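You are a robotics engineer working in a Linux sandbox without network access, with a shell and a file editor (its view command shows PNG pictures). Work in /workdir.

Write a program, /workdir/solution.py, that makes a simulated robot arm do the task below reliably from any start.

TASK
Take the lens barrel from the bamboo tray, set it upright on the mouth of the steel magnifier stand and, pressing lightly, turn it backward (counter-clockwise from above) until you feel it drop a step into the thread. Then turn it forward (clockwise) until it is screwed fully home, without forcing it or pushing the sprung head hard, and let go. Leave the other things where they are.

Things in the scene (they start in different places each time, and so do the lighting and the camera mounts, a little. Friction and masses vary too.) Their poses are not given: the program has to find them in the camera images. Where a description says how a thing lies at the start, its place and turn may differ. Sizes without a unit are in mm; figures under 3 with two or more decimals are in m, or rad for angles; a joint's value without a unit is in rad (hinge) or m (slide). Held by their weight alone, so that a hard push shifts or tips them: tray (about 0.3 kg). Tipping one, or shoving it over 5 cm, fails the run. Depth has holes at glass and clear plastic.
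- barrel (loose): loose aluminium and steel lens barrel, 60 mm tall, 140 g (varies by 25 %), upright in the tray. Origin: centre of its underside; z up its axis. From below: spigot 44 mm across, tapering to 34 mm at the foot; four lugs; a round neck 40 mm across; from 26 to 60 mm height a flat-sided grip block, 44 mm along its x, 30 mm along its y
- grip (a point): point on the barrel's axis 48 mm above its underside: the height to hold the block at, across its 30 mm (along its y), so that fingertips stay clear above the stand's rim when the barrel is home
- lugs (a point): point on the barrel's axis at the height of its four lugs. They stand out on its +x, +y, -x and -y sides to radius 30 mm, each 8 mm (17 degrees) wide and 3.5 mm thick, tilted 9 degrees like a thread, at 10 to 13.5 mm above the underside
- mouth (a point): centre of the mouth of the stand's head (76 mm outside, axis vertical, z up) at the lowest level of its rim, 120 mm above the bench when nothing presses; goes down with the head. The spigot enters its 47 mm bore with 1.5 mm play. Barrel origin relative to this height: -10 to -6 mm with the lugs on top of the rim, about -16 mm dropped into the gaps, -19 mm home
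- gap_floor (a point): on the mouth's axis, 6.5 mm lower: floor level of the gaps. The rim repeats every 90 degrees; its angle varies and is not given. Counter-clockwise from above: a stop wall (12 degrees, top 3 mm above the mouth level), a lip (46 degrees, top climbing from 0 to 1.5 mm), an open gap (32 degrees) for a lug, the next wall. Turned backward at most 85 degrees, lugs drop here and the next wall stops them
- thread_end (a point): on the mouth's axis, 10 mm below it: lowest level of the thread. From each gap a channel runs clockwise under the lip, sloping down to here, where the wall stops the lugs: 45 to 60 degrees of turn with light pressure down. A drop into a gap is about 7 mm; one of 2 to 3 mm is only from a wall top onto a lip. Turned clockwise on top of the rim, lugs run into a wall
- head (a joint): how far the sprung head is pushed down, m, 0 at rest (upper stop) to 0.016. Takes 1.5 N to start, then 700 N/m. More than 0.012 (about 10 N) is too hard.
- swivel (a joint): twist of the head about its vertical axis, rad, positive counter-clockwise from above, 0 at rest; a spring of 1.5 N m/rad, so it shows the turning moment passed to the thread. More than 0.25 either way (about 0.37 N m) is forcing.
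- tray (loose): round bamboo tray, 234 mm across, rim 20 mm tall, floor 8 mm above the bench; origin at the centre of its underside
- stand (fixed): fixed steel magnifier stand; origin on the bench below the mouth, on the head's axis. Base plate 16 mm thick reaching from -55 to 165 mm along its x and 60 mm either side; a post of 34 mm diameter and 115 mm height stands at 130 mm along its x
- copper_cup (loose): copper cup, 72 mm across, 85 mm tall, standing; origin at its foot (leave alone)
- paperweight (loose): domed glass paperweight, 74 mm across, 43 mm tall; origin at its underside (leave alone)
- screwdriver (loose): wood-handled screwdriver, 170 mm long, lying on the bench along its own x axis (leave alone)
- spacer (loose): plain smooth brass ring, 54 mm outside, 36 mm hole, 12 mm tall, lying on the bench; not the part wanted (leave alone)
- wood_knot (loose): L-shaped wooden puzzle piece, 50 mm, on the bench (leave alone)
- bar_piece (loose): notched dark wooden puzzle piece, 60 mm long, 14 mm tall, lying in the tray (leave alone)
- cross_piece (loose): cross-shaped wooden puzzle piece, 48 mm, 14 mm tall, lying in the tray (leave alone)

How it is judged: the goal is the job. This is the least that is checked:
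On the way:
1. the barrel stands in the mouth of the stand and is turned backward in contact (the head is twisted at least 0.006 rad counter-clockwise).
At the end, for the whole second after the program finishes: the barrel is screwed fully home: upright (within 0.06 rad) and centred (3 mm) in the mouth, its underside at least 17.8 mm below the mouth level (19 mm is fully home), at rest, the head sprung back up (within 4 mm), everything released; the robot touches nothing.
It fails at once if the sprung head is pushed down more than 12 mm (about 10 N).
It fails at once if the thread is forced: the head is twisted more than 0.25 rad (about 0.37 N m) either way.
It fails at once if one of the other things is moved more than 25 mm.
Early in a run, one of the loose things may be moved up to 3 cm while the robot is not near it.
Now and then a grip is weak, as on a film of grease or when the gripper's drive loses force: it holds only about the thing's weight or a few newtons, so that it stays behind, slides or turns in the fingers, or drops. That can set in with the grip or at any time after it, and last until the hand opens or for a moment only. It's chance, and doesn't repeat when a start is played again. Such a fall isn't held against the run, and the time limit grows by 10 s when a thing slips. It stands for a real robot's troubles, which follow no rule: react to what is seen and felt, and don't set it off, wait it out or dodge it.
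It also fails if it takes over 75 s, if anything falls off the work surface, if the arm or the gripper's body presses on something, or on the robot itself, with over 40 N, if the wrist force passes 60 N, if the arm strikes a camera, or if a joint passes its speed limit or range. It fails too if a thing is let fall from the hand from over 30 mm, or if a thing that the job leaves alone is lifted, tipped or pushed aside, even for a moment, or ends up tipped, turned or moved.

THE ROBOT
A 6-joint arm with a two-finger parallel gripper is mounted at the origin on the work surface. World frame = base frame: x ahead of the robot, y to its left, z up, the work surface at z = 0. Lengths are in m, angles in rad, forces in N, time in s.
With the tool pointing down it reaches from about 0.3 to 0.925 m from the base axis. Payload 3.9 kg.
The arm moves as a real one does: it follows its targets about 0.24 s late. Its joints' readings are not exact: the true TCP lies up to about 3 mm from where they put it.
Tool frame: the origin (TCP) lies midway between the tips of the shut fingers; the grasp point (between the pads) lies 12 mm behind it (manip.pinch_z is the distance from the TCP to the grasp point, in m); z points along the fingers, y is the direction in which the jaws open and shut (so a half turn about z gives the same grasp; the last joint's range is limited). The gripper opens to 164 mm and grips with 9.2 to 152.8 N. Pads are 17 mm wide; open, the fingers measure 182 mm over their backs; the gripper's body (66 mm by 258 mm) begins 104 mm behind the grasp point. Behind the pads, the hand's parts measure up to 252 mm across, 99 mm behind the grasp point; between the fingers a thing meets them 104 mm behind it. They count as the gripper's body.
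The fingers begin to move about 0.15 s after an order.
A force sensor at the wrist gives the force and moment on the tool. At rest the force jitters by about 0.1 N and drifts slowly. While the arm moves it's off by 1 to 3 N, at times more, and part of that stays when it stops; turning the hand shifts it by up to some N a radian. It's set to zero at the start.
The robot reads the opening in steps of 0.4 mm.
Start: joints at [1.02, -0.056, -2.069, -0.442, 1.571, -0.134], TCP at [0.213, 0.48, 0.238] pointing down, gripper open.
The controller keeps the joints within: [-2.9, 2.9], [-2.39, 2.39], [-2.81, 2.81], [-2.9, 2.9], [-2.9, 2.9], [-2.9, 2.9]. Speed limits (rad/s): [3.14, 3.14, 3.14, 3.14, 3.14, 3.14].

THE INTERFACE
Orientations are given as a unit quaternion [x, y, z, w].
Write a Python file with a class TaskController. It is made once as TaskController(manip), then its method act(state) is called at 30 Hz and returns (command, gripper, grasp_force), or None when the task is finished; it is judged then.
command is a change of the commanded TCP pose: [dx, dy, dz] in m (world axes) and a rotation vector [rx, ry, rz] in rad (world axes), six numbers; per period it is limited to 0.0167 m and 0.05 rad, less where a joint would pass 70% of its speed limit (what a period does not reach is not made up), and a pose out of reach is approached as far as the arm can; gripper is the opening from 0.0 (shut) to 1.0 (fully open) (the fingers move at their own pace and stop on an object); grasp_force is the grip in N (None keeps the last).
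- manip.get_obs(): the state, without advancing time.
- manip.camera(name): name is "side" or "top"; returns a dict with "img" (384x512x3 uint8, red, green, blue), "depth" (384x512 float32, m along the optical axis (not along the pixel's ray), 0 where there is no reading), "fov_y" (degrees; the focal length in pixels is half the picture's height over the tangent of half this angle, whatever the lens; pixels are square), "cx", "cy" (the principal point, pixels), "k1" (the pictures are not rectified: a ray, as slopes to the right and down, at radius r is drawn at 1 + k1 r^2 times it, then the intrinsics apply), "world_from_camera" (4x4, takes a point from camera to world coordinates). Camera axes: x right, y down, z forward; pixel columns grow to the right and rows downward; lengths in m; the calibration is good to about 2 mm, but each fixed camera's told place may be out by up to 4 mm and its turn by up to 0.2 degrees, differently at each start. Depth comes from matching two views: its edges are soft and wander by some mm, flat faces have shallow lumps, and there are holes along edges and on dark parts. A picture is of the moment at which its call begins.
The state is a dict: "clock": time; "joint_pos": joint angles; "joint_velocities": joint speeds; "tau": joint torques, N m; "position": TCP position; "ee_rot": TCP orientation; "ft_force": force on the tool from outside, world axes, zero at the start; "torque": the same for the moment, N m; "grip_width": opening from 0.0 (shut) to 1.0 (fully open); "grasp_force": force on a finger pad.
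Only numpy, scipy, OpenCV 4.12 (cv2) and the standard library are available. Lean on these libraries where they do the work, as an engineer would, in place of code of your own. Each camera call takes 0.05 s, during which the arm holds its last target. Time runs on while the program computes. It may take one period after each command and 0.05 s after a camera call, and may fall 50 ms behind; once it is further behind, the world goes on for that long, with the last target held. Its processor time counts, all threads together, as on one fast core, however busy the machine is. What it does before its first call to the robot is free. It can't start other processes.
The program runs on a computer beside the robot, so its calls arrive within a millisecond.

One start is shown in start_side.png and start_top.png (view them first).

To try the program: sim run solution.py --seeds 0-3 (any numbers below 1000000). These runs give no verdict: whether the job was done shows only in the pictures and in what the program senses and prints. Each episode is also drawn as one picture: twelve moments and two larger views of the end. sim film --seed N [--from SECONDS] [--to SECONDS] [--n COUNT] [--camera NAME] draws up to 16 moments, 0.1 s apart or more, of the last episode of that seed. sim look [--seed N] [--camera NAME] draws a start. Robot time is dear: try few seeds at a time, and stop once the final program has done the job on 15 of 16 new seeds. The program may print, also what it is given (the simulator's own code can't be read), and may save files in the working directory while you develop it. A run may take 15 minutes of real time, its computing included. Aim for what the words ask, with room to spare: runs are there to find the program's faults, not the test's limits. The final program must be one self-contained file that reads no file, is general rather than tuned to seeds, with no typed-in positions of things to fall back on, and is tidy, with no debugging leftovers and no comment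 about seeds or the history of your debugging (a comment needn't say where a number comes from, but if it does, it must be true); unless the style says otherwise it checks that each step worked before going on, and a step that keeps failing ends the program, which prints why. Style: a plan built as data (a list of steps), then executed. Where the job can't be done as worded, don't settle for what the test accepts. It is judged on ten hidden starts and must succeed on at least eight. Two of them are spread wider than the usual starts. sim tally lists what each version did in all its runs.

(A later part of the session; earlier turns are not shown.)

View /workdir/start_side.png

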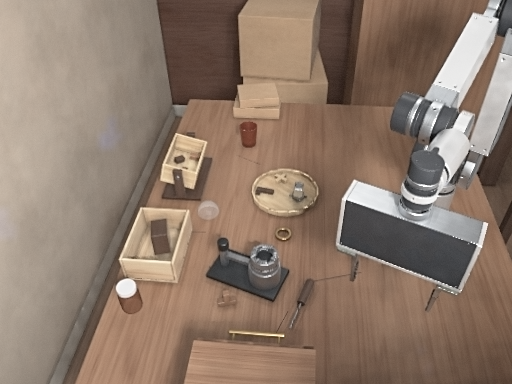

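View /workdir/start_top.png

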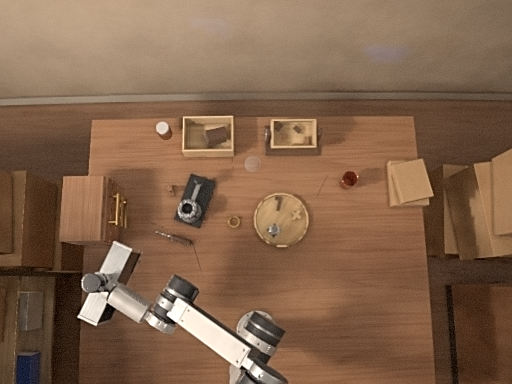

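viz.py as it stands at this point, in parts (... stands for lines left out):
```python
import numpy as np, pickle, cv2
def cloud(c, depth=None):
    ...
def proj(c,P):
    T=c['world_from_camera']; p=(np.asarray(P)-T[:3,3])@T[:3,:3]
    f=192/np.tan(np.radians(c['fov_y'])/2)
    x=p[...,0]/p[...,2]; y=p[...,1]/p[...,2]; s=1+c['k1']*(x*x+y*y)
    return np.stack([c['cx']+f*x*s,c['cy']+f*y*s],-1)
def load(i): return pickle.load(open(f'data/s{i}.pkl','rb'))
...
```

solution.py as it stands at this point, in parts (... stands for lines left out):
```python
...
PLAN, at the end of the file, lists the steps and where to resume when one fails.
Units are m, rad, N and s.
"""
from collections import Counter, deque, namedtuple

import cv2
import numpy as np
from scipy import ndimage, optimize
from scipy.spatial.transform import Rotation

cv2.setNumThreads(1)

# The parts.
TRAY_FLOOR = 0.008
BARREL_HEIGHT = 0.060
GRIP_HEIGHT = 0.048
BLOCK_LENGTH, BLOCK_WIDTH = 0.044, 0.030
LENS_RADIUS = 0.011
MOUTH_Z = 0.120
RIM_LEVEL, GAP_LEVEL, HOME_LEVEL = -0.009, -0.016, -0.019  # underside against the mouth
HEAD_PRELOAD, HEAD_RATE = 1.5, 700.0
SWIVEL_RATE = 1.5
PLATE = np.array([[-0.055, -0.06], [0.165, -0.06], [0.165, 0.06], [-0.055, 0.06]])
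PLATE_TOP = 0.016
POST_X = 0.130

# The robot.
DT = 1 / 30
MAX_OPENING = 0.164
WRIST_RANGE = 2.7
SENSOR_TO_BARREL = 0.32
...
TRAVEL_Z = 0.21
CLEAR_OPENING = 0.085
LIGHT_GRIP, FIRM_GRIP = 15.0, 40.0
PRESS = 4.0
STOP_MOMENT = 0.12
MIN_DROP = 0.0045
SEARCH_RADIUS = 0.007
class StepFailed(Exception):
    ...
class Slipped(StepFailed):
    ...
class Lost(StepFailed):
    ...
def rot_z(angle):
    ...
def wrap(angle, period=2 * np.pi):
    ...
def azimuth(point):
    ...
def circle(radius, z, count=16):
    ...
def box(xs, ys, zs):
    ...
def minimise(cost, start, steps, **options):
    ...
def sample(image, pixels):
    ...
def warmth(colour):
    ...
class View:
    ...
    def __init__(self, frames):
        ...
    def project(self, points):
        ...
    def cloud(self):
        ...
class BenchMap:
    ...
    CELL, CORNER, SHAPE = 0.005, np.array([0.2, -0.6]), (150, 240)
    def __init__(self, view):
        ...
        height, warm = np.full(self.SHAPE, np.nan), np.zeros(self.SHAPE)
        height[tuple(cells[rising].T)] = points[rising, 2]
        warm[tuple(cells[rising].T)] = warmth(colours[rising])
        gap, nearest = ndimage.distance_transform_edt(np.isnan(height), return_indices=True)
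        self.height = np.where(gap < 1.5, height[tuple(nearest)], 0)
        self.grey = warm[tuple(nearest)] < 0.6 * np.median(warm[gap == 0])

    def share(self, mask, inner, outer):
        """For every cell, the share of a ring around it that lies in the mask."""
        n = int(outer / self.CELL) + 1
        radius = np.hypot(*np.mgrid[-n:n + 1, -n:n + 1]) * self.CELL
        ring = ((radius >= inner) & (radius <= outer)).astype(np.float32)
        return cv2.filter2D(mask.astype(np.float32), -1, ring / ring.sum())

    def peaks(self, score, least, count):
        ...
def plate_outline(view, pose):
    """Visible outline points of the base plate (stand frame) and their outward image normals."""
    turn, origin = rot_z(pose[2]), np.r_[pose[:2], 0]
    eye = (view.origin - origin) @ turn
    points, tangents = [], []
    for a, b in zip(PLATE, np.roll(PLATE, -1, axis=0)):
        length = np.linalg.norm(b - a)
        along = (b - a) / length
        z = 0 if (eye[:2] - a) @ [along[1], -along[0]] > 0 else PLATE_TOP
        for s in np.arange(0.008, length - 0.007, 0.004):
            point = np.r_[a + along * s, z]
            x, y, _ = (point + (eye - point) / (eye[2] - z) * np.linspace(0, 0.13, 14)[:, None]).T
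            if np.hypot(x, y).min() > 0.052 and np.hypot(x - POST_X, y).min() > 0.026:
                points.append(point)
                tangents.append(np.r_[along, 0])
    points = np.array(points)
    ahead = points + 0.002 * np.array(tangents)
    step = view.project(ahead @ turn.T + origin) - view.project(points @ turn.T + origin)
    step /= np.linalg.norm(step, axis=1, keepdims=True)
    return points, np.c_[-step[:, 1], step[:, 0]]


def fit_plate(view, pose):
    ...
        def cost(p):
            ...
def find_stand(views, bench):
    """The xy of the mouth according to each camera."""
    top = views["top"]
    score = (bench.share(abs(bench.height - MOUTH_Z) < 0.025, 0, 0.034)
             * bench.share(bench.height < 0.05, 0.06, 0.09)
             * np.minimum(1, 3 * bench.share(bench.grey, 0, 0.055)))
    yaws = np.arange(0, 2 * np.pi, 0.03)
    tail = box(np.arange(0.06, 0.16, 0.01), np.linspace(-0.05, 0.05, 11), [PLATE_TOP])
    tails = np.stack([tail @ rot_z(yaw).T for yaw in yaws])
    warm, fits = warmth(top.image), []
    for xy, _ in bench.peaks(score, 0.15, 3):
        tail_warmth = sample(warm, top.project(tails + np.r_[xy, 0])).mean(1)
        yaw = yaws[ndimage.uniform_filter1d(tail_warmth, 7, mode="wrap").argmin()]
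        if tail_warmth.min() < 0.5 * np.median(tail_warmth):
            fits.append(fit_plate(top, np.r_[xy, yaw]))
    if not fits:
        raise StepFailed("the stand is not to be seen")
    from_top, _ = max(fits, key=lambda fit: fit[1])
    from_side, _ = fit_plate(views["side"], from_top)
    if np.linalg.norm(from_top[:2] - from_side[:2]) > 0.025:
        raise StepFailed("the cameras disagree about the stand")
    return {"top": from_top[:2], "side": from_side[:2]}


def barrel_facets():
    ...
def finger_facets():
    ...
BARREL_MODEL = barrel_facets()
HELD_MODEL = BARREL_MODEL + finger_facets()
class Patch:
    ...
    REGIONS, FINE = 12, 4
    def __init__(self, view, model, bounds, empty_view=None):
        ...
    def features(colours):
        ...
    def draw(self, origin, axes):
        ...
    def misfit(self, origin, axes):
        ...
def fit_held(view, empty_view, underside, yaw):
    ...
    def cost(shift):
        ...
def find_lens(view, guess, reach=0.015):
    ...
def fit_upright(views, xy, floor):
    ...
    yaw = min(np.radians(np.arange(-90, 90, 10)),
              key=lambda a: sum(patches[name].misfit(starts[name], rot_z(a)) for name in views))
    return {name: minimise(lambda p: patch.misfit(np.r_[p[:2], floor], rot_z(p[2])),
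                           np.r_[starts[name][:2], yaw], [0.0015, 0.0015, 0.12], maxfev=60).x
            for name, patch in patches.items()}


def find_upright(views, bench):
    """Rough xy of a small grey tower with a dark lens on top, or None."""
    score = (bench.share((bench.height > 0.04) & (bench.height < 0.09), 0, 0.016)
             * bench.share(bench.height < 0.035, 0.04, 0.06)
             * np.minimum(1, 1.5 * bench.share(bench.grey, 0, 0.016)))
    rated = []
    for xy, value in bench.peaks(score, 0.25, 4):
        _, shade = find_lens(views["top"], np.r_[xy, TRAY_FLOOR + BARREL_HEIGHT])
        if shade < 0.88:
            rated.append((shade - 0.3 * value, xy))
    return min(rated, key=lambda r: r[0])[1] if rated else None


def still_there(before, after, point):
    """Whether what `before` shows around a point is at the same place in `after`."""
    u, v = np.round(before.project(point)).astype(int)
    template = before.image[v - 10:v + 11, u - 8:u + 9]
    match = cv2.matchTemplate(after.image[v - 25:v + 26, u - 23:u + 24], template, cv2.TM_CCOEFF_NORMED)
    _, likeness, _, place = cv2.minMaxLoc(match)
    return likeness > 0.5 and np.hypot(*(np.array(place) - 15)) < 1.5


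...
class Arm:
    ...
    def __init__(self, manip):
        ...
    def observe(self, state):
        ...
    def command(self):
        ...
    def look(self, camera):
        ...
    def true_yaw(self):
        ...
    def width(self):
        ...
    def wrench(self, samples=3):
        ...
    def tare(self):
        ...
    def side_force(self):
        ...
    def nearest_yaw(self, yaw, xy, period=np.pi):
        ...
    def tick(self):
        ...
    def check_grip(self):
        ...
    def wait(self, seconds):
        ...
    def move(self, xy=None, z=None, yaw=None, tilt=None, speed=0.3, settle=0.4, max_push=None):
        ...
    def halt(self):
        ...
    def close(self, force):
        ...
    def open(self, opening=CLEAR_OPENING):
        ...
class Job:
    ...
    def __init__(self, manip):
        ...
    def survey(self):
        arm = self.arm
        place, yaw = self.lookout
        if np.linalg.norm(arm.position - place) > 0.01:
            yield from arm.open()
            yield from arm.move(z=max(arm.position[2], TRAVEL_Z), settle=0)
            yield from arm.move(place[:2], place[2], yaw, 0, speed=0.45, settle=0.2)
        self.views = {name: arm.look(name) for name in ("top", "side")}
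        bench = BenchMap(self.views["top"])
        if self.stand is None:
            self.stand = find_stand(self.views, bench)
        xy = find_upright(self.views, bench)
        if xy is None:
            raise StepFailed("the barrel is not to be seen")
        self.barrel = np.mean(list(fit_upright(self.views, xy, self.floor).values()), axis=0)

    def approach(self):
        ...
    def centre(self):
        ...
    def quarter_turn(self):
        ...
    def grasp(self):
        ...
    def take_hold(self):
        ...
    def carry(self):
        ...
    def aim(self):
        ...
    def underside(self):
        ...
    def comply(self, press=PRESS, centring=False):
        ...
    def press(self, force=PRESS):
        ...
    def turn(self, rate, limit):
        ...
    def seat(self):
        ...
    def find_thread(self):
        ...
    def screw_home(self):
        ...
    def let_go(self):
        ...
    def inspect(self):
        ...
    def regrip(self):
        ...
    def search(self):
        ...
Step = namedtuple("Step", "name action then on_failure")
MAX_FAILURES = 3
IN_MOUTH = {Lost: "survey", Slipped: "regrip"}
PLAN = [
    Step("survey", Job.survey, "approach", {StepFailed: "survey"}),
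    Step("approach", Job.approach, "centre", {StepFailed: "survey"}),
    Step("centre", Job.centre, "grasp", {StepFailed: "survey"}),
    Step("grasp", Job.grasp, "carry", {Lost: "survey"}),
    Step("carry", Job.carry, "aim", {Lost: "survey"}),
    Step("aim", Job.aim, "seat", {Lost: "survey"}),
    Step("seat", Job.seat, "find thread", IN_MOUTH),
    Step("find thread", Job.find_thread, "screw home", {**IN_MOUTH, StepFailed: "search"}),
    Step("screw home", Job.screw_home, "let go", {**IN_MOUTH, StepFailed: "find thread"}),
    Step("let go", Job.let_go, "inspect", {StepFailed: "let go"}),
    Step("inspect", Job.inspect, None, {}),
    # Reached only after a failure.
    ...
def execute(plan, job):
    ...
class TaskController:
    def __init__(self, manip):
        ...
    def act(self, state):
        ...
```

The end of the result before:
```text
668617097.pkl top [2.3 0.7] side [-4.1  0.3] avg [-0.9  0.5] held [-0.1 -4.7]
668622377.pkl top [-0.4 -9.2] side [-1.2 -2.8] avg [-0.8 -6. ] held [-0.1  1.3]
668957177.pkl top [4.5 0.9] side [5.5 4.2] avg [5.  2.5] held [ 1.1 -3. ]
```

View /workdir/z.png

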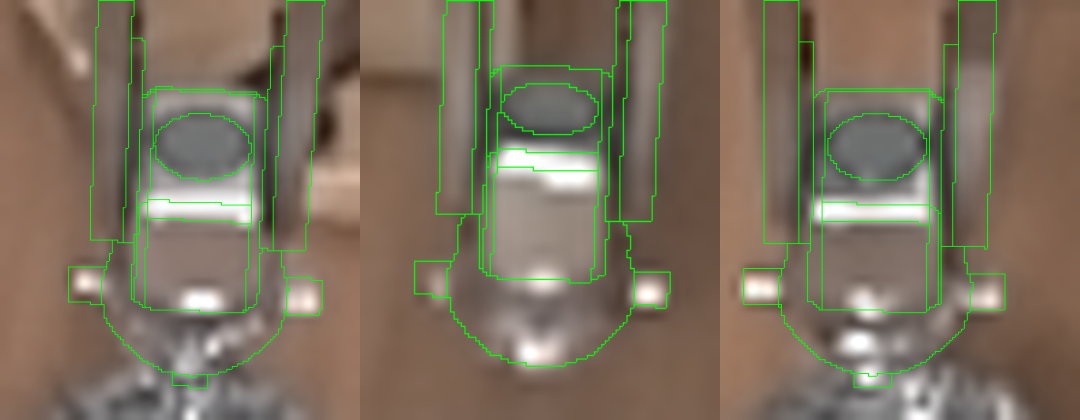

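```bash
cd /workdir; cat > vb.py <<'E'
import pickle,glob,sys
from solution import *
np.set_printoptions(precision=1,suppress=True,linewidth=200)
T=[]
for f in sorted(glob.glob('data/log_*'))[1:]:
    L,P=pickle.load(open(f,'rb'))
    V={n:View([p[3] for p in P if p[0]=='survey' and p[2]==n][:3]) for n in('top','side')}; S=find_stand(V,BenchMap(V['top']))
    best=max((fit_plate(V['top'],np.r_[S['top'],a]) for a in(-.4,0,.4)),key=lambda r:r[1])[0]
    for n in V:
        v=V[n]; pose,_=fit_plate(v,np.r_[S[n],best[2]]); pts,N=plate_outline(v,pose); uv=v.project(pts@rot_z(pose[2]).T+np.r_[pose[:2],0]); red=v.image[...,0]
        for nm,m in(('-y',pts[:,1]<-.0599),('+x',pts[:,0]>.1649),('+y',pts[:,1]>.0599),('-x',pts[:,0]<-.0549)):
            if m.sum(): print(f[-8:-4],n,nm,m.sum(),np.array([sample(red,uv[m]+k*N[m]).mean() for k in np.arange(-3,3.1,.5)]).round())
        if n=='side':
            lo=np.round(v.project(np.array([.045,0,.05])@rot_z(pose[2]).T+np.r_[pose[:2],0])).astype(int)-48
            im=cv2.resize(v.image[lo[1]:lo[1]+96,lo[0]:lo[0]+96,::-1].astype('u1'),None,fx=7,fy=7,interpolation=cv2.INTER_CUBIC)
            for q in np.r_[uv,v.project(np.r_[circle(.0235,.121,30),circle(.038,.121,40)]+np.r_[pose[:2],0])]: cv2.circle(im,tuple(np.round((q-lo+.5)*7-.5).astype(int).tolist()),1,(0,255,0))
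            T.append(im)
cv2.imwrite('z.png',np.hstack(T[-3:]))
E
python3 vb.py
```

View /workdir/z.png

```text
7097 top -y 52 [ 65.  66.  67.  69.  74.  84.  96. 107. 116. 122. 127. 131. 136.]
7097 top +x 15 [ 72.  72.  72.  72.  76.  86. 101. 117. 133. 148. 160. 168. 174.]
7097 top +y 29 [ 85.  86.  87.  88.  94. 110. 133. 156. 171. 179. 182. 184. 185.]
7097 top -x 27 [105.  98.  93.  92.  97. 110. 127. 146. 163. 172. 177. 179. 181.]
7097 side -y 15 [ 67.  63.  71.  88. 109. 126. 138. 147. 153. 157. 159. 160. 161.]
7097 side +x 14 [ 72.  75.  85. 105. 127. 145. 154. 159. 161. 162. 162. 163. 164.]
7097 side +y 52 [ 73.  65.  58.  55.  62.  84. 110. 130. 143. 151. 155. 158. 160.]
7097 side -x 27 [ 81.  72.  62.  57.  64.  87. 115. 133. 142. 148. 152. 153. 154.]
2377 top -y 33 [ 70.  70.  74.  79.  86.  92.  95.  99. 102. 106. 110. 113. 115.]
2377 top +x 13 [ 80.  79.  78.  77.  77.  87. 112. 132. 144. 150. 151. 150. 151.]
2377 top +y 52 [ 87.  81.  76.  73.  74.  83. 105. 125. 130. 130. 129. 130. 134.]
2377 top -x 27 [ 71.  69.  67.  68.  75.  86. 104. 121. 131. 137. 141. 144. 149.]
2377 side -y 13 [ 49.  61.  73.  84. 102. 134. 181. 214. 203. 177. 142. 114. 112.]
2377 side +x 27 [ 49.  49.  49.  52.  61.  80. 108. 134. 146. 149. 149. 149. 149.]
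2377 side +y 52 [144. 100.  54.  46.  63.  87. 109. 123. 130. 134. 137. 140. 143.]
2377 side -x 27 [ 84.  78.  63.  53.  49.  64. 104. 129. 133. 137. 137. 138. 139.]
7177 top -y 52 [ 47.  49.  51.  53.  58.  65.  74.  82.  87.  92.  96. 100. 103.]
7177 top +x 14 [ 57.  58.  60.  63.  71.  88. 113. 133. 146. 155. 160. 163. 165.]
7177 top +y 30 [ 71.  71.  72.  76.  86. 101. 122. 140. 153. 162. 168. 170. 172.]
7177 top -x 27 [ 79.  74.  71.  72.  81.  98. 121. 143. 157. 164. 167. 169. 169.]
7177 side -y 15 [ 58.  54.  64.  81.  98. 110. 118. 124. 130. 134. 138. 141. 143.]
7177 side +x 14 [ 62.  63.  69.  85. 112. 140. 161. 172. 176. 179. 179. 179. 179.]
7177 side +y 52 [ 80.  76.  65.  58.  63.  85. 112. 133. 146. 154. 159. 162. 163.]
7177 side -x 27 [ 85.  82.  70.  62.  72.  99. 127. 144. 153. 159. 161. 163. 165.]
```

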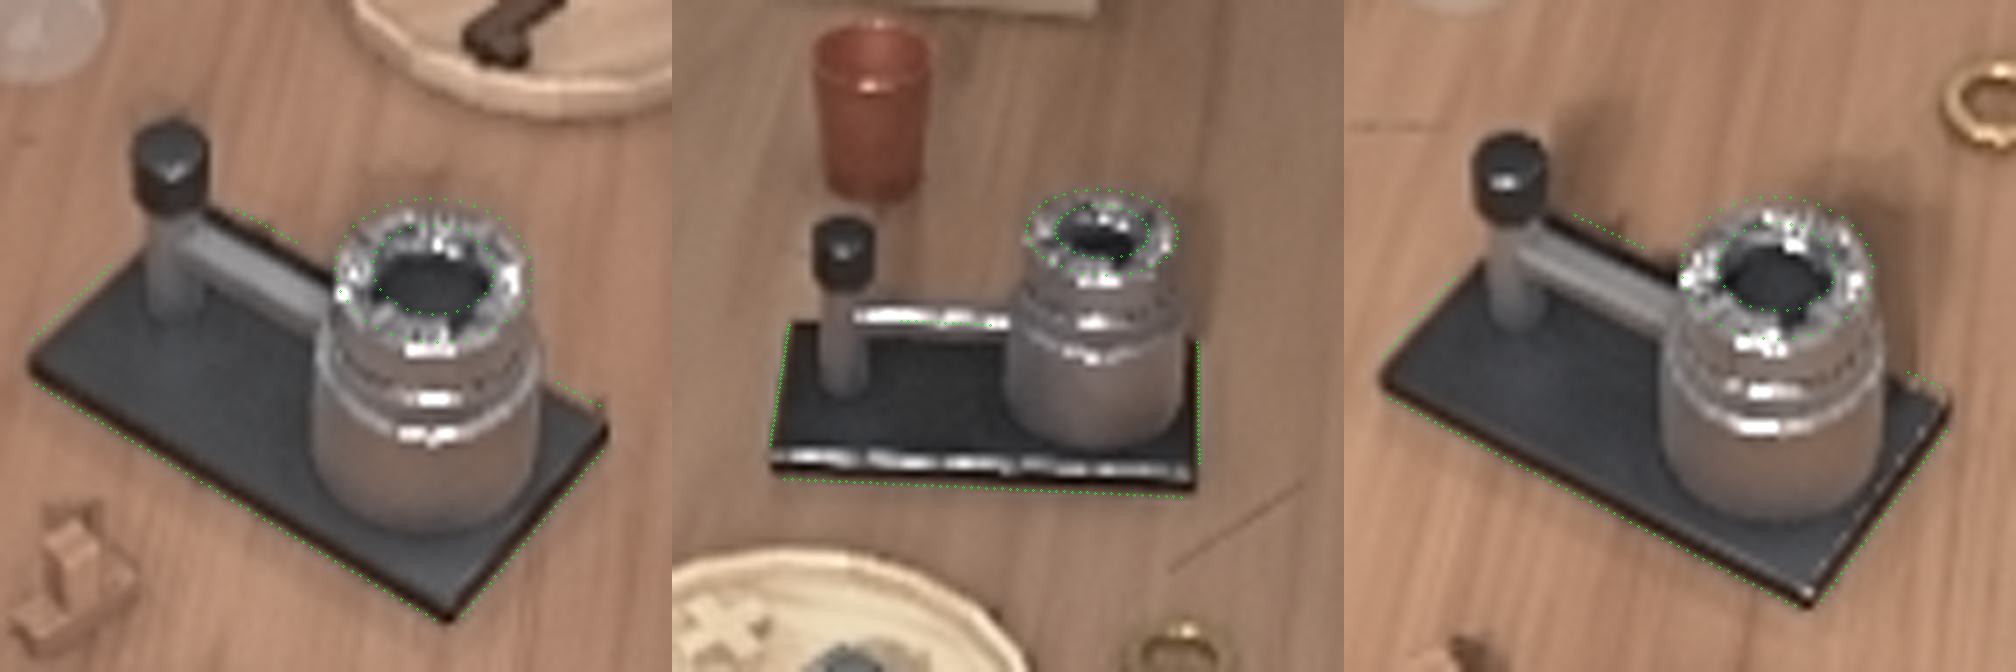

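```bash
cd /workdir; python3 - <<'E'
s=open('solution.py').read()
a=s.index("        z = 0 if (eye[:2] - a)"); b=s.index("                points.append(point)")
s=s[:a]+'''        outward = np.array([along[1], -along[0]])
        # The outline is where the line of sight grazes the rounded lower or upper edge.
        out, up = (eye[:2] - a) @ outward, eye[2]
        graze = np.array([up, -out]) / np.hypot(up, out)
        z = (PLATE_ROUNDING if out > 0 else PLATE_TOP - PLATE_ROUNDING) + PLATE_ROUNDING * graze[1]
        edge = a + outward * PLATE_ROUNDING * (graze[0] - 1)
        for s in np.arange(0.008, length - 0.007, 0.004):
            point = np.r_[edge + along * s, z]
            x, y, h = (point + (eye - point) / (eye[2] - z) * np.linspace(0, 0.13, 27)[:, None]).T
            hidden = ((np.hypot(x, y) < 0.052) | (np.hypot(x - POST_X, y) < 0.026)
                      | ((x > 0) & (x < POST_X) & (abs(y) < 0.014) & (h < 0.085)))
            if not hidden.any():
'''+s[b:]
s=s.replace("PLATE_TOP = 0.016","PLATE_TOP, PLATE_ROUNDING = 0.016, 0.004")
open('solution.py','w').write(s)
E
python3 vb.py; python3 va.py; cat solution.py devtail.py > dev.py; sim run dev.py --seeds 4-9 | grep -v drawn;  python3 va.py
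```

```text
7097 top -y 52 [ 64.  65.  66.  68.  72.  80.  92. 103. 113. 120. 125. 130. 134.]
7097 top +x 15 [ 71.  72.  72.  72.  75.  83.  98. 113. 130. 146. 158. 167. 174.]
7097 top +y 29 [ 85.  86.  86.  87.  92. 105. 128. 151. 168. 177. 182. 184. 185.]
7097 top -x 27 [105.  98.  93.  92.  97. 109. 125. 145. 162. 172. 177. 179. 181.]
2377 top -y 33 [ 70.  70.  72.  76.  83.  89.  94.  97. 100. 104. 109. 112. 114.]
2377 top +x 13 [ 79.  79.  78.  77.  77.  81. 104. 127. 140. 149. 151. 150. 151.]
2377 top +y 52 [ 87.  82.  77.  73.  74.  83. 105. 125. 130. 130. 129. 130. 134.]
2377 top -x 27 [ 71.  70.  67.  68.  73.  82.  99. 117. 128. 135. 140. 143. 148.]
2377 side +x 27 [ 52.  51.  51.  53.  58.  72.  97. 125. 143. 148. 149. 149. 149.]
2377 side -x 27 [ 83.  77.  63.  54.  50.  63. 103. 128. 133. 136. 137. 138. 138.]
7177 top -y 52 [ 47.  48.  50.  52.  56.  63.  71.  79.  85.  91.  95.  98. 102.]
7177 top +x 14 [ 57.  58.  59.  62.  68.  83. 107. 128. 143. 154. 160. 163. 164.]
7177 top +y 30 [ 71.  71.  72.  75.  83.  98. 118. 137. 151. 161. 167. 170. 172.]
7177 top -x 27 [ 80.  75.  72.  72.  79.  95. 117. 140. 155. 163. 167. 169. 169.]
668617097.pkl top [2.4 0.8] side [-4.3  2.2] avg [-1.   1.5] held [-0.3 -2.8]
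668622377.pkl top [-0.2 -8.9] side [-1.5 -1.4] avg [-0.8 -5.1] held [-0.4  2.7]
668957177.pkl top [4.6 0.9] side [5.5 6.2] avg [5.1 3.5] held [ 1.2 -1. ]
seed 4: stopped at 4.36 s: the force at the wrist passed 60 N (4.36 s, 0.16 s of it while the program computed)
  peaks (forces smoothed over 0.04 s; joint_speed as a share of its limit): {'wrist_N': 62.51, 'joint_speed': 0.48}
  printed:
    142016308.pkl
    4.2 s: 'approach' failed: something is in the way
seed 5: ran (32.14 s, 0.12 s of it while the program computed)
  peaks (forces smoothed over 0.04 s; joint_speed as a share of its limit): {'wrist_N': 5.01, 'joint_speed': 0.43}
  printed:
    038839625.pkl
    aim [543.6 276.8   7.2  -3. ]
    seat [-4.6 -0.5  0.8]
    wall [ 17.8  -4.6 -13. ]
    home [ 57.    2.5 -15.6] [-1.1  2.3]
    inspect [-1.  0.  0.] 0.66027635
    the barrel is screwed home
    max Fz 4.5 Tz -0.16 0.16 lat 4.8
seed 6: ran (33.04 s, 0.12 s of it while the program computed)
  peaks (forces smoothed over 0.04 s; joint_speed as a share of its limit): {'wrist_N': 3.63, 'joint_speed': 0.43}
  printed:
    221820795.pkl
    aim [439.6 118.3   3.4  -1.9]
    seat [-5.1 -1.1  1.3]
    wall [ 66.9  -5.1 -14.9]
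    home [ 55.    3.4 -18.3] [-1.4  2.3]
    inspect [-3.  0.  0.] 0.7021311
    the barrel is screwed home
    max Fz 4.6 Tz -0.16 0.17 lat 3.3
seed 7: ran (33.81 s, 0.16 s of it while the program computed)
  peaks (forces smoothed over 0.04 s; joint_speed as a share of its limit): {'wrist_N': 4.15, 'joint_speed': 0.58}
  printed:
    123906735.pkl
    aim [ 4.163e+02 -1.869e+02  1.000e-01 -3.700e+00]
    seat [-7.5 -0.2  1.3]
    wall [ 89.9  -7.5 -14.2]
    home [ 57.    3.9 -18.1] [-0.   2.9]
    inspect [-2. -1.  0.] 0.80013967
    the barrel is screwed home
    max Fz 5.5 Tz -0.18 0.15 lat 3.3
seed 8: ran (32.87 s, 0.12 s of it while the program computed)
  peaks (forces smoothed over 0.04 s; joint_speed as a share of its limit): {'wrist_N': 3.12, 'joint_speed': 0.43}
  printed:
    551401843.pkl
    aim [524.9 230.2   2.2   2.8]
    seat [-6.2 -0.  -0. ]
    wall [ 78.2  -6.2 -15.2]
    home [ 56.5   3.4 -18.6] [-0.2  1.2]
    inspect [ 0. -2.  0.] 0.71095055
    the barrel is screwed home
    max Fz 5.0 Tz -0.15 0.16 lat 2.9
seed 9: ran (46.39 s, 0.11 s of it while the program computed)
  peaks (forces smoothed over 0.04 s; joint_speed as a share of its limit): {'wrist_N': 5.14, 'joint_speed': 0.43}
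  printed:
    942259214.pkl
    aim [ 435.3 -225.6   -3.1  -13.6]
    seat [3.8 0.  0. ]
    20.1 s: 'find thread' failed: no drop and no wall: the barrel is not in the mouth
    wall [ 82.1  -6.2 -15.1]
    home [ 54.4   2.9 -18. ] [-2.8 -8.7]
    inspect [-3.  3.  0.] 0.7939818
    the barrel is screwed home
    max Fz 5.2 Tz -0.16 0.16 lat 4.9
6 run
668617097.pkl top [2.4 0.8] side [-4.3  2.2] avg [-1.   1.5] held [-0.3 -2.8]
668622377.pkl top [-0.2 -8.9] side [-1.5 -1.4] avg [-0.8 -5.1] held [-0.4  2.7]
668957177.pkl top [4.6 0.9] side [5.5 6.2] avg [5.1 3.5] held [ 1.2 -1. ]
038839625.pkl top [-11.6  -0.2] side [-0.7  0.3] avg [-6.2  0.1] held [ 1.  -2.9]
123906735.pkl top [-1.7 -1.3] side [1.3 2. ] avg [-0.2  0.3] held [-0.2 -3.4]
221820795.pkl top [-3.2 -2.9] side [-0.9  1.3] avg [-2.1 -0.8] held [ 1.3 -2.7]
551401843.pkl top [-0.5 -4. ] side [-3.8 -5. ] avg [-2.1 -4.5] held [ 0.1 -1.7]
942259214.pkl top [3.1 2.5] side [ 2.  13.9] avg [2.6 8.2] held [-0.5 -5.4]
```

```bash
cd /workdir; sim film --seed 4 --from 0 --to 4.4 --n 12; ls -t pics | head -3; python3 - <<'E'
import pickle,glob
import os
print(glob.glob('data/*142016308*'))
E
```

```text
picture: /workdir/pics/part_0_4.png
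part_0_4.png
film_20_9.png
film_20_8.png
[]
```

View /workdir/pics/film_20_4.png

```bash
cd /workdir; cat > t2.py <<'E'
from solution import *
import pickle
np.set_printoptions(precision=1,suppress=True,linewidth=200)
for i in range(10):
    d=pickle.load(open(f'data/s{i}.pkl','rb')); V={n:View(d[n][:3]) for n in('top','side')}; b=BenchMap(V['top'])
    score = (b.share((b.height > 0.04) & (b.height < 0.09), 0, 0.016)* b.share(b.height < 0.035, 0.04, 0.06)* np.minimum(1, 1.5 * b.share(b.grey, 0, 0.016)))
    print(i,find_stand(V,b)['top']*1e3,[(xy*1e3,round(float(v),2),round(float(find_lens(V['top'],np.r_[xy,.068])[1]),2)) for xy,v in b.peaks(score,.25,4)],{k:v*[1e3,1e3,57.3] for k,v in fit_upright(V,find_upright(V,b),.008).items()})
E
python3 t2.py | sed 's/array//g'
```

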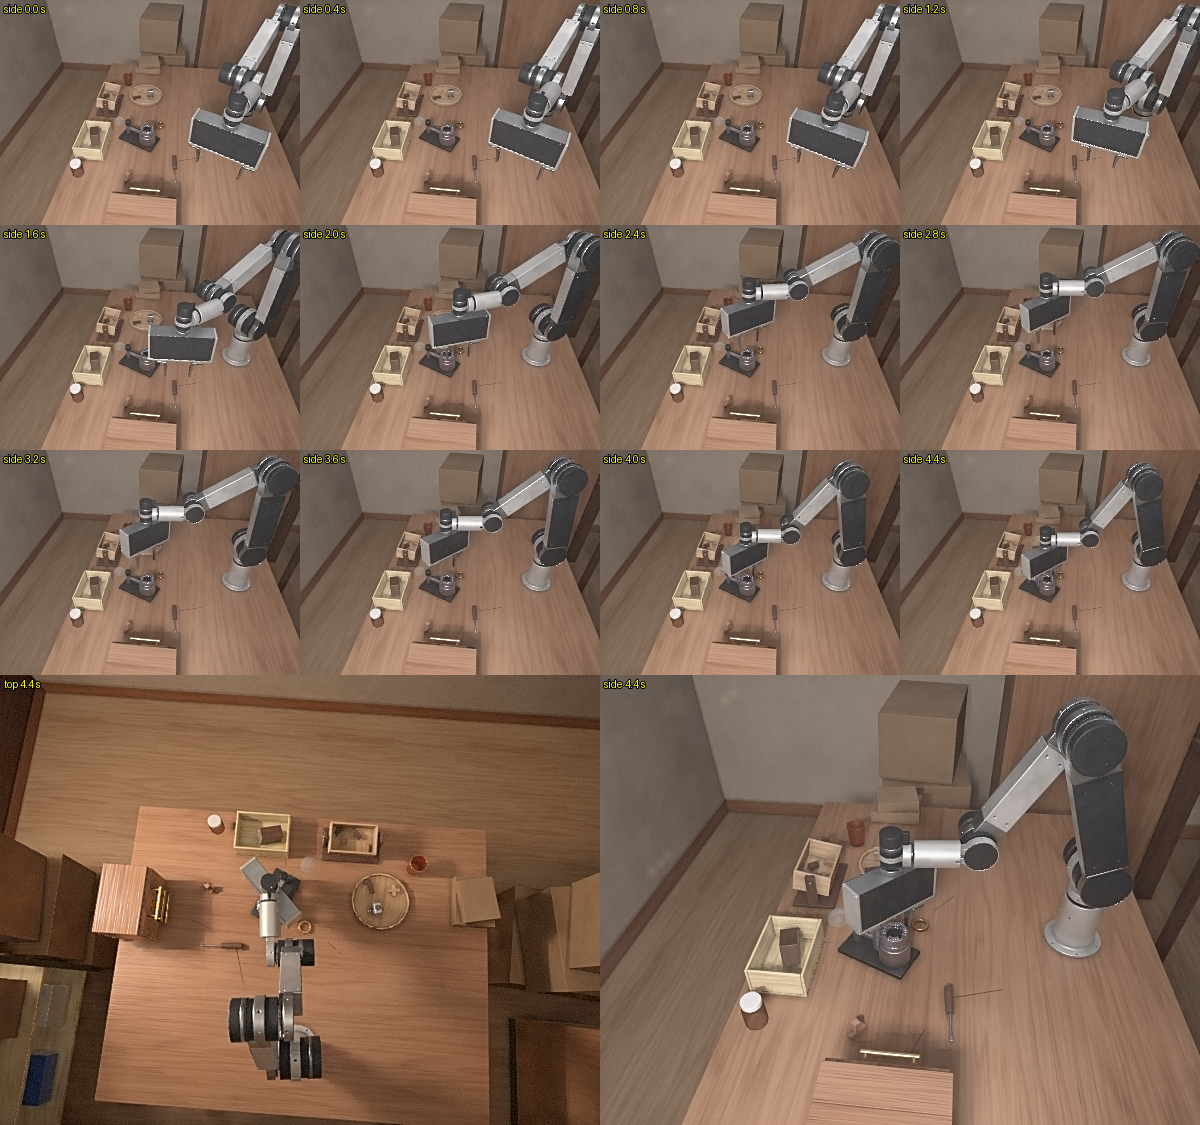

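```text
0 [486.4 260.2] [(([ 455., -125.]), 1.0, 0.7), (([895., 410.]), 0.86, 0.96), (([775., 240.]), 0.74, 0.98), (([620., 210.]), 0.6, 0.78)] {'top': ([ 455.2, -123.7,   62.2]), 'side': ([ 448.6, -118.6,   64.7])}
1 [ 481.8 -205.6] [(([560.,  90.]), 1.0, 0.69), (([880., 405.]), 0.99, 0.95), (([ 580., -195.]), 0.56, 0.83), (([860., -80.]), 0.34, 0.8)] {'top': ([562.8,  86.9, -34.9]), 'side': ([561.5,  88.7, -34.3])}
2 [514.3 266.7] [(([ 470., -155.]), 1.0, 0.68), (([900., 410.]), 0.59, 0.96), (([605., 225.]), 0.54, 0.95), (([780., 280.]), 0.42, 0.75)] {'top': ([ 467.7, -160.5,   45. ]), 'side': ([ 469.8, -151.6,   45.4])}
3 [531.5 146.1] [(([880., 400.]), 1.0, 0.95), (([ 555., -290.]), 0.84, 0.63), (([670., 110.]), 0.53, 0.68), (([580., 130.]), 0.52, 0.69)] {'top': ([ 556.6, -286.8,   14.7]), 'side': ([ 562.7, -277.5,   18.3])}
4 [ 439.8 -109.8] [(([485., 285.]), 1.0, 0.72), (([870., 420.]), 1.0, 0.95), (([835., 205.]), 0.72, 0.93), (([830., 320.]), 0.57, 0.85)] {'top': ([483.4, 281.8, -43. ]), 'side': ([485.5, 274.8, -40.1])}
5 [538.2 276.7] [(([875., 410.]), 0.93, 0.99), (([ 465., -290.]), 0.84, 0.65), (([860., 310.]), 0.58, 0.96), (([655., 280.]), 0.55, 0.92)] {'top': ([ 470.7, -294. ,  -10. ]), 'side': ([ 473.5, -290.8,  -16.5])}
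6 [ 415.4 -188.3] [(([405., 165.]), 1.0, 0.69), (([900., 410.]), 0.7, 0.98), (([ 505., -220.]), 0.59, 0.95), (([775., 295.]), 0.44, 0.8)] {'top': ([412.3, 171.2,  61.3]), 'side': ([415.4, 175.1,  64.1])}
7 [438.4 116.2] [(([ 445., -275.]), 1.0, 0.74), (([880., 400.]), 0.99, 0.95), (([530., 105.]), 0.61, 1.06), (([ 910., -225.]), 0.38, 1.01)] {'top': ([ 441.3, -269.7,   14. ]), 'side': ([ 441.9, -265.9,   13.1])}
8 [526.7 230.6] [(([ 510., -225.]), 1.0, 0.69), (([880., 405.]), 0.97, 0.97), (([625., 265.]), 0.64, 1.01), (([570., 245.]), 0.41, 0.62)] {'top': ([ 504.3, -219.9,  -17.5]), 'side': ([ 501.6, -223.6,  -19.9])}
9 [ 435.7 -231.3] [(([460.,  90.]), 1.0, 0.68), (([905., 415.]), 0.83, 0.99), (([780., 105.]), 0.58, 0.76), (([ 530., -210.]), 0.58, 0.78)] {'top': ([464.2,  92.1,   3.2]), 'side': ([461. , 102.1,  -8.1])}
```

```bash
cd /workdir; python3 - <<'E'
s=open('solution.py').read()
a=s.index("def find_upright"); b=s.index("def still_there")
s=s[:a]+'''def find_tray(view, bench):
    """The xy of the tray: a disc that is yellower than the bench all the way round."""
    r, g, b = np.moveaxis(cv2.GaussianBlur(view.image, (0, 0), 1), -1, 0)
    yellow = sample(np.clip((g - b) / np.maximum(r - b, 10), 0.2, 0.6), view.project(bench.points(0.015)))
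    border = circle(1, 0, 24)[:, :2] / bench.CELL
    steps = [np.roll(yellow, -np.round(0.10 * d).astype(int), (0, 1))
             - np.roll(yellow, -np.round(0.135 * d).astype(int), (0, 1)) for d in border]
    score = np.sort(steps, axis=0)[2:16].mean(0)
    found = bench.peaks(ndimage.gaussian_filter(score, 1), 0.02, 1)
    if not found:
        raise StepFailed("the tray is not to be seen")
    return found[0][0]


def find_barrel(view, bench, allowed):
    """Rough xy of the best small grey lump of the barrel's height within a mask."""
    score = (bench.share((bench.height > 0.035) & (bench.height < 0.09), 0, 0.016)
             * np.minimum(1, 1.5 * bench.share(bench.grey, 0, 0.016)))
    found = bench.peaks(ndimage.gaussian_filter(score, 1) * allowed, 0.25, 1)
    if not found:
        raise StepFailed("the barrel is not to be seen")
    return found[0][0]


'''+s[b:]
s=s.replace('''    def share(self''','''    def points(self, z):
        """The cells' centres at a height."""
        xy = self.CORNER + self.CELL * np.moveaxis(np.indices(self.SHAPE), 0, -1)
        return np.dstack([xy, np.full(self.SHAPE, z)])

    def around(self, xy, radius):
        return np.linalg.norm(self.points(0)[..., :2] - xy, axis=-1) < radius

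    def share(self''')
a=s.index("        xy = find_upright"); b=s.index("        self.barrel = np.mean")
s=s[:a]+'''        xy = find_barrel(self.views["top"], bench, bench.around(find_tray(self.views["top"], bench), 0.11))
'''+s[b:]
open('solution.py','w').write(s)
E
cat > t2.py <<'E'
from solution import *
import pickle
np.set_printoptions(precision=1,suppress=True,linewidth=200)
_p=BenchMap.peaks
def pk(s,sc,l,c): print('   ',[(xy*1e3,round(float(v),3)) for xy,v in _p(s,sc,l/4,3)]); return _p(s,sc,l,c)
BenchMap.peaks=pk
for i in range(10):
    d=pickle.load(open(f'data/s{i}.pkl','rb')); V={n:View(d[n][:3]) for n in('top','side')}; b=BenchMap(V['top']); print(i)
    find_stand(V,b); t=find_tray(V['top'],b); find_barrel(V['top'],b,b.around(t,.11))
E
python3 t2.py | sed 's/array//g'
cat > droptail.py <<'E'

_TC2=TaskController
class TaskController(_TC2):
    t0=None; done=False; n=0
    def act(s,st):
        j=s.job
        if j.step=='carry' and s.t0 is None: s.t0=st['clock']; s.delay=DELAY(j); print('delay',s.delay)
        r=super().act(st)
        if r is not None and s.t0 and s.n<12 and st['clock']>s.t0+s.delay:
            s.n+=1; r=(r[0],.036/.164,r[2])
        return r
E
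cat solution.py devtail.py droptail.py > drop.py; cat >> drop.py <<'E'
def DELAY(j): return [.9,1.7,2.3,2.9][int(j.barrel[0]*1e4)%4]
PLAN[0]=PLAN[0]._replace(on_failure={})
_s=Job.survey
def sv(j):
    first=j.views is None
    yield from _s(j)
    if not first: raise StepFailed('end')
PLAN[0]=PLAN[0]._replace(action=sv)
E
```

```text
0
    [(([480., 255.]), 0.955), (([485., 310.]), 0.277), (([510., 595.]), 0.246)]
    [(([855., 205.]), 0.067), (([460., -75.]), 0.043), (([ 890., -180.]), 0.019)]
    [(([780., 230.]), 0.807), (([775., 170.]), 0.651), (([885., 180.]), 0.649)]
1
    [(([ 480., -200.]), 0.965), (([510., 595.]), 0.178), (([ 620., -210.]), 0.147)]
    [(([600.,  70.]), 0.074), (([855., 200.]), 0.054), (([ 890., -185.]), 0.03)]
    [(([565.,  90.]), 0.929)]
2
    [(([510., 265.]), 0.957), (([860., 405.]), 0.33), (([500., 595.]), 0.286)]
    [(([ 510., -165.]), 0.067), (([860., 205.]), 0.044), (([ 890., -180.]), 0.021)]
    [(([ 465., -160.]), 0.947)]
3
    [(([530., 145.]), 0.438), (([515., 595.]), 0.285), (([670.,  85.]), 0.117)]
    [(([850., 200.]), 0.076), (([ 595., -305.]), 0.068), (([ 885., -185.]), 0.025)]
    [(([830., 205.]), 0.461), (([770., 220.]), 0.393), (([775., 280.]), 0.32)]
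4
    [(([ 445., -110.]), 0.722), (([ 390., -110.]), 0.177), (([575., -35.]), 0.143)]
    [(([535., 285.]), 0.116), (([850., 215.]), 0.105), (([ 855., -170.]), 0.041)]
    [(([490., 285.]), 0.956)]
5
    [(([550., 275.]), 0.847), (([555., 330.]), 0.17), (([495., 265.]), 0.148)]
    [(([ 510., -320.]), 0.085), (([845., 205.]), 0.044), (([ 870., -180.]), 0.034)]
    [(([ 470., -295.]), 0.897)]
6
    [(([ 415., -190.]), 0.94), (([850., 405.]), 0.247), (([ 415., -245.]), 0.185)]
    [(([445., 220.]), 0.075), (([845., 200.]), 0.035), (([ 890., -180.]), 0.034)]
    [(([410., 175.]), 0.958)]
7
    [(([435., 115.]), 0.844), (([575., 100.]), 0.147), (([435., 170.]), 0.123)]
    [(([ 485., -240.]), 0.043), (([850., 195.]), 0.031), (([ 885., -185.]), 0.015)]
    [(([ 445., -275.]), 0.869)]
8
    [(([525., 235.]), 0.642), (([470., 235.]), 0.116), (([580., 235.]), 0.105)]
    [(([855., 200.]), 0.064), (([ 550., -250.]), 0.063), (([ 890., -185.]), 0.024)]
    [(([775., 165.]), 0.347), (([885., 305.]), 0.243), (([825., 305.]), 0.12)]
9
    [(([ 435., -230.]), 0.95), (([505., 595.]), 0.261), (([865., 405.]), 0.241)]
    [(([855., 205.]), 0.052), (([525.,  95.]), 0.041), (([860., 330.]), 0.014)]
    [(([780., 195.]), 0.814), (([780., 140.]), 0.556), (([780., 250.]), 0.503)]
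```

```bash
cd /workdir; python3 - <<'E'
s=open('solution.py').read()
a=s.index("def find_tray"); b=s.index("    if not found:",a)
s=s[:a]+'''def find_tray(view, bench):
    """The xy of the tray: the centre of a low ring of edges that all face it."""
    plan = np.log(sample(view.image[..., 1] + 5, view.project(bench.points(0.015))))
    edge = cv2.Sobel(plan, -1, 0, 1) + 1j * cv2.Sobel(plan, -1, 1, 0)
    edge = edge ** 2 / (abs(edge) ** 2 + 0.3 ** 2) * (bench.height < 0.05)
    x, y = np.mgrid[-26:27, -26:27] * bench.CELL
    ring = np.exp(-2j * np.arctan2(y, x)) * (abs(np.hypot(x, y) - TRAY_RADIUS) < 0.009)
    found = bench.peaks(signal.fftconvolve(edge, ring / abs(ring).sum(), mode="same").real, 0.2, 1)
'''+s[b:]
s=s.replace("ndimage, optimize","ndimage, optimize, signal").replace("TRAY_FLOOR = 0.008","TRAY_FLOOR, TRAY_RADIUS = 0.008, 0.115")
open('solution.py','w').write(s)
E
python3 t2.py | sed 's/array//g'
```

```text
0
    [(([480., 255.]), 0.955), (([485., 310.]), 0.277), (([510., 595.]), 0.246)]
    [(([460., -75.]), 0.624), (([550., 275.]), 0.258), (([905., 210.]), 0.256)]
    [(([ 455., -125.]), 0.888)]
1
    [(([ 480., -200.]), 0.965), (([510., 595.]), 0.178), (([ 620., -210.]), 0.147)]
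    [(([600.,  65.]), 0.72), (([900., 205.]), 0.293), (([795., 205.]), 0.27)]
    [(([565.,  90.]), 0.929)]
2
    [(([510., 265.]), 0.957), (([860., 405.]), 0.33), (([500., 595.]), 0.286)]
    [(([ 510., -165.]), 0.684), (([910., 210.]), 0.251), (([ 870., -180.]), 0.243)]
    [(([ 465., -160.]), 0.947)]
3
    [(([530., 145.]), 0.438), (([515., 595.]), 0.285), (([670.,  85.]), 0.117)]
    [(([ 595., -305.]), 0.732), (([900., 205.]), 0.358), (([825., 205.]), 0.299)]
    [(([ 560., -290.]), 0.76)]
4
    [(([ 445., -110.]), 0.722), (([ 390., -110.]), 0.177), (([575., -35.]), 0.143)]
    [(([535., 285.]), 0.687), (([775., 200.]), 0.304), (([850., 220.]), 0.304)]
    [(([490., 285.]), 0.956)]
5
    [(([550., 275.]), 0.847), (([555., 330.]), 0.17), (([495., 265.]), 0.148)]
    [(([ 510., -325.]), 0.712), (([820., 205.]), 0.326), (([820., 130.]), 0.312)]
    [(([ 470., -295.]), 0.897)]
6
    [(([ 415., -190.]), 0.94), (([850., 405.]), 0.247), (([ 415., -245.]), 0.185)]
    [(([445., 210.]), 0.628), (([900., 205.]), 0.25), (([470., -25.]), 0.238)]
    [(([410., 175.]), 0.958)]
7
    [(([435., 115.]), 0.844), (([575., 100.]), 0.147), (([435., 170.]), 0.123)]
    [(([ 485., -240.]), 0.587), (([485.,  70.]), 0.299), (([900., 205.]), 0.259)]
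    [(([ 445., -275.]), 0.869)]
8
    [(([525., 235.]), 0.642), (([470., 235.]), 0.116), (([580., 235.]), 0.105)]
    [(([ 550., -250.]), 0.67), (([900., 205.]), 0.281), (([820., 205.]), 0.265)]
    [(([ 505., -220.]), 0.899)]
9
    [(([ 435., -230.]), 0.95), (([505., 595.]), 0.261), (([865., 405.]), 0.241)]
    [(([525.,  95.]), 0.645), (([845., 210.]), 0.257), (([905., 210.]), 0.256)]
    [(([465.,  90.]), 0.947)]
```

```bash
cd /workdir; sed -i 's/mode="same").real, 0.2, 1)/mode="same").real, 0.35, 1)/; s/abs(bench.height - MOUTH_Z) < 0.025/abs(bench.height - MOUTH_Z) < 0.035/' solution.py
cat solution.py devtail.py droptail.py > drop.py; cat >> drop.py <<'E'
def DELAY(j): return [.9,1.7,2.3,2.9][int(j.barrel[0]*1e4)%4]
_s=Job.survey
def sv(j):
    first=j.views is None
    yield from _s(j)
    if not first: raise StepFailed('end')
PLAN[0]=PLAN[0]._replace(action=sv,on_failure={})
E
mkdir -p data/old; mv data/log_* data/old; sim run drop.py --seeds 10-15
```

```text
seed 10: stopped at 0.00 s: the program stopped with an error, or used up its computing time (0.0 s)
  peaks (forces smoothed over 0.04 s; joint_speed as a share of its limit): {'wrist_N': 0.0, 'joint_speed': 0.0}
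  printed:
    Traceback (most recent call last):
      File "/workdir/drop.py", line 819, in act
        if j.step=='carry' and s.t0 is None: s.t0=st['clock']; s.delay=DELAY(j); print('delay',s.delay)
           ^^^^^^
    AttributeError: 'Job' object has no attribute 'step'
    053247633.pkl
seed 11: stopped at 0.00 s: the program stopped with an error, or used up its computing time (0.0 s)
  peaks (forces smoothed over 0.04 s; joint_speed as a share of its limit): {'wrist_N': 0.0, 'joint_speed': 0.0}
  printed:
    Traceback (most recent call last):
      File "/workdir/drop.py", line 819, in act
        if j.step=='carry' and s.t0 is None: s.t0=st['clock']; s.delay=DELAY(j); print('delay',s.delay)
           ^^^^^^
    AttributeError: 'Job' object has no attribute 'step'
    996867353.pkl
seed 12: stopped at 0.00 s: the program stopped with an error, or used up its computing time (0.0 s)
  peaks (forces smoothed over 0.04 s; joint_speed as a share of its limit): {'wrist_N': 0.0, 'joint_speed': 0.0}
  printed:
    Traceback (most recent call last):
      File "/workdir/drop.py", line 819, in act
        if j.step=='carry' and s.t0 is None: s.t0=st['clock']; s.delay=DELAY(j); print('delay',s.delay)
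           ^^^^^^
    AttributeError: 'Job' object has no attribute 'step'
    177992603.pkl
seed 13: stopped at 0.00 s: the program stopped with an error, or used up its computing time (0.0 s)
  peaks (forces smoothed over 0.04 s; joint_speed as a share of its limit): {'wrist_N': 0.0, 'joint_speed': 0.0}
  printed:
    Traceback (most recent call last):
      File "/workdir/drop.py", line 819, in act
        if j.step=='carry' and s.t0 is None: s.t0=st['clock']; s.delay=DELAY(j); print('delay',s.delay)
           ^^^^^^
    AttributeError: 'Job' object has no attribute 'step'
    008638192.pkl
seed 14: stopped at 0.00 s: the program stopped with an error, or used up its computing time (0.0 s)
  peaks (forces smoothed over 0.04 s; joint_speed as a share of its limit): {'wrist_N': 0.0, 'joint_speed': 0.0}
  printed:
    Traceback (most recent call last):
      File "/workdir/drop.py", line 819, in act
        if j.step=='carry' and s.t0 is None: s.t0=st['clock']; s.delay=DELAY(j); print('delay',s.delay)
           ^^^^^^
    AttributeError: 'Job' object has no attribute 'step'
    213099123.pkl
seed 15: stopped at 0.00 s: the program stopped with an error, or used up its computing time (0.0 s)
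  peaks (forces smoothed over 0.04 s; joint_speed as a share of its limit): {'wrist_N': 0.0, 'joint_speed': 0.0}
  printed:
    Traceback (most recent call last):
      File "/workdir/drop.py", line 819, in act
        if j.step=='carry' and s.t0 is None: s.t0=st['clock']; s.delay=DELAY(j); print('delay',s.delay)
           ^^^^^^
    AttributeError: 'Job' object has no attribute 'step'
    213251503.pkl
6 run
```

```bash
cd /workdir; echo "Job.step=''" | tee -a drop.py >> droptail.py; sim run drop.py --seeds 10-15
cat > vd.py <<'E'
import pickle,glob,sys
from solution import *
T=[]
for f in sorted(glob.glob('data/log_*')):
    L,P=pickle.load(open(f,'rb')); S=[p for p in P if p[0]=='survey']
    if len(S)<12: continue
    V0={n:View([p[3] for p in S[:6] if p[2]==n]) for n in('top','side')}; V={n:View([p[3] for p in S[6:12] if p[2]==n]) for n in('top','side')}
    b0,b=BenchMap(V0['top']),BenchMap(V['top']); d=ndimage.gaussian_filter(b.height-b0.height,2)*b.around([.55,0],.4)
    xy,val=b.peaks(d,0,1)[0]; print(f,xy,val); t=[]
    for n,R in(('side',24),('top',16)):
        u,v=np.round(V[n].project(np.r_[xy,.03])).astype(int); im=V[n].image[v-R:v+R,u-R:u+R,::-1]; t.append(cv2.resize(np.clip(im*230/np.percentile(im,99),0,255).astype('u1'),(320,320),interpolation=cv2.INTER_CUBIC))
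    T.append(np.vstack(t))
cv2.imwrite('z.png',np.hstack(T))
E
python3 vd.py
```

View /workdir/z.png

```text
seed 10: ran (17.34 s, 0.26 s of it while the program computed)
  peaks (forces smoothed over 0.04 s; joint_speed as a share of its limit): {'wrist_N': 2.53, 'joint_speed': 0.43}
  printed:
    464073476.pkl
    delay 0.9
    11.0 s: 'carry' failed: the barrel left the fingers
    15.7 s: 'survey' failed: end
    giving up
seed 11: ran (16.78 s, 0.2 s of it while the program computed)
  peaks (forces smoothed over 0.04 s; joint_speed as a share of its limit): {'wrist_N': 2.38, 'joint_speed': 0.43}
  printed:
    503667404.pkl
    delay 1.7
    11.6 s: 'carry' failed: the barrel left the fingers
    15.1 s: 'survey' failed: end
    giving up
seed 12: ran (16.72 s, 0.14 s of it while the program computed)
  peaks (forces smoothed over 0.04 s; joint_speed as a share of its limit): {'wrist_N': 2.52, 'joint_speed': 0.48}
  printed:
    524732639.pkl
    delay 2.3
    11.3 s: 'carry' failed: the barrel left the fingers
    15.1 s: 'survey' failed: the barrel is not to be seen
    giving up
seed 13: ran (16.17 s, 0.15 s of it while the program computed)
  peaks (forces smoothed over 0.04 s; joint_speed as a share of its limit): {'wrist_N': 2.73, 'joint_speed': 0.51}
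  printed:
    594327989.pkl
    delay 1.7
    10.9 s: 'carry' failed: the barrel left the fingers
    14.6 s: 'survey' failed: the barrel is not to be seen
    giving up
seed 14: ran (17.61 s, 0.16 s of it while the program computed)
  peaks (forces smoothed over 0.04 s; joint_speed as a share of its limit): {'wrist_N': 2.04, 'joint_speed': 0.43}
  printed:
    249107737.pkl
    delay 2.3
    11.7 s: 'carry' failed: the barrel left the fingers
    15.9 s: 'survey' failed: end
    giving up
seed 15: ran (17.47 s, 0.18 s of it while the program computed)
  peaks (forces smoothed over 0.04 s; joint_speed as a share of its limit): {'wrist_N': 2.55, 'joint_speed': 0.43}
  printed:
    119506864.pkl
    delay 0.9
    11.3 s: 'carry' failed: the barrel left the fingers
    15.8 s: 'survey' failed: end
    giving up
seed 10 drawn, picture: /workdir/pics/film_32_10.png
seed 11 drawn, picture: /workdir/pics/film_32_11.png
seed 12 drawn, picture: /workdir/pics/film_32_12.png
seed 13 drawn, picture: /workdir/pics/film_32_13.png
seed 14 drawn, picture: /workdir/pics/film_32_14.png
seed 15 drawn, picture: /workdir/pics/film_32_15.png
6 run
data/log_1799214672464073476.pkl [0.22  0.225] 0.0449228658693188
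data/log_1799214672503667404.pkl [0.205 0.2  ] 0.05846913089654741
data/log_1799214672524732639.pkl [0.56  0.055] 0.04813111313271111
data/log_1799214672594327989.pkl [0.51 0.08] 0.052044089332179064
data/log_1799214692119506864.pkl [ 0.45 -0.33] 0.03825167899466652
data/log_1799214692249107737.pkl [0.22  0.225] 0.058537116002001774
```

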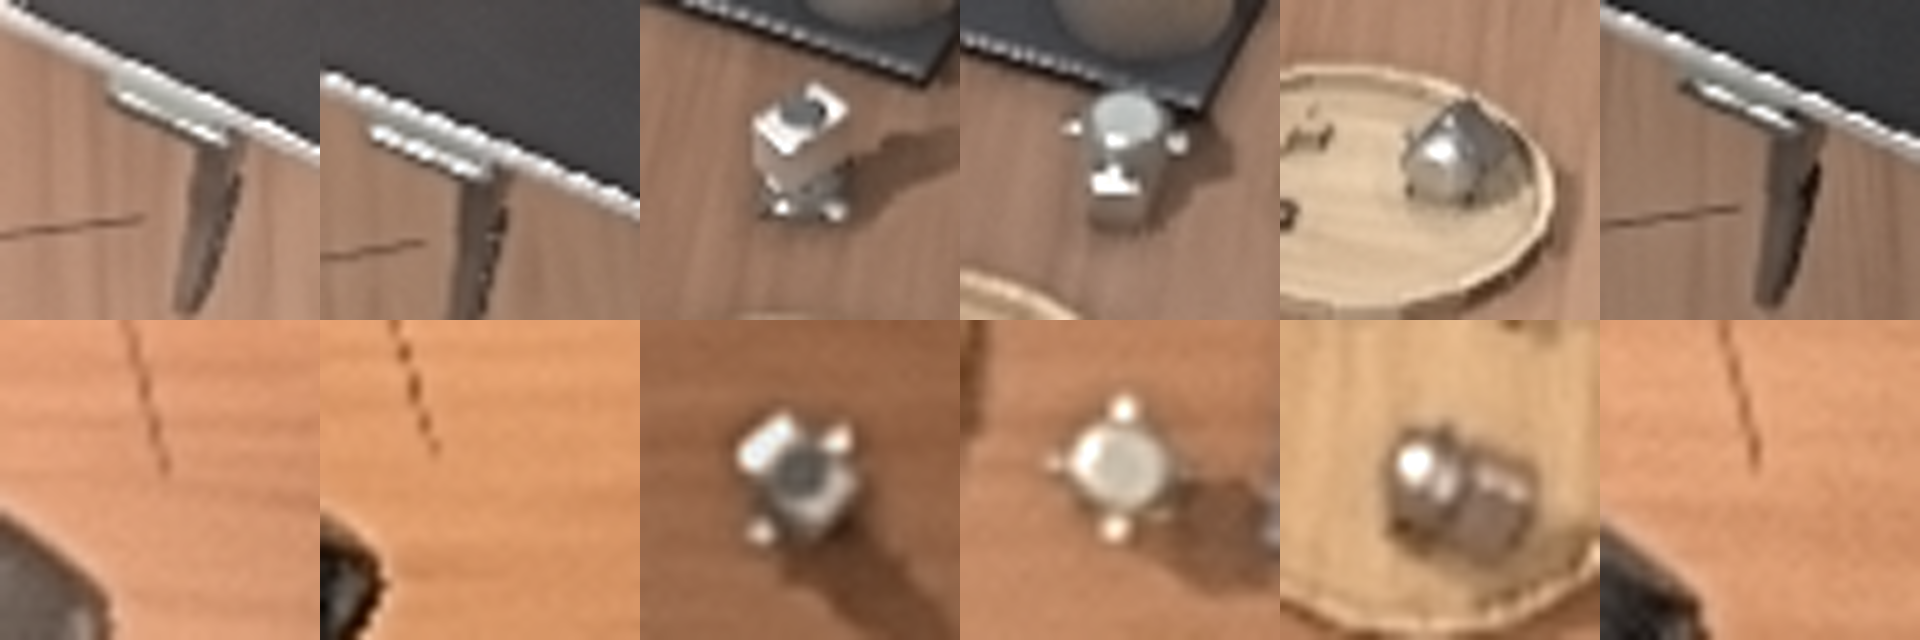

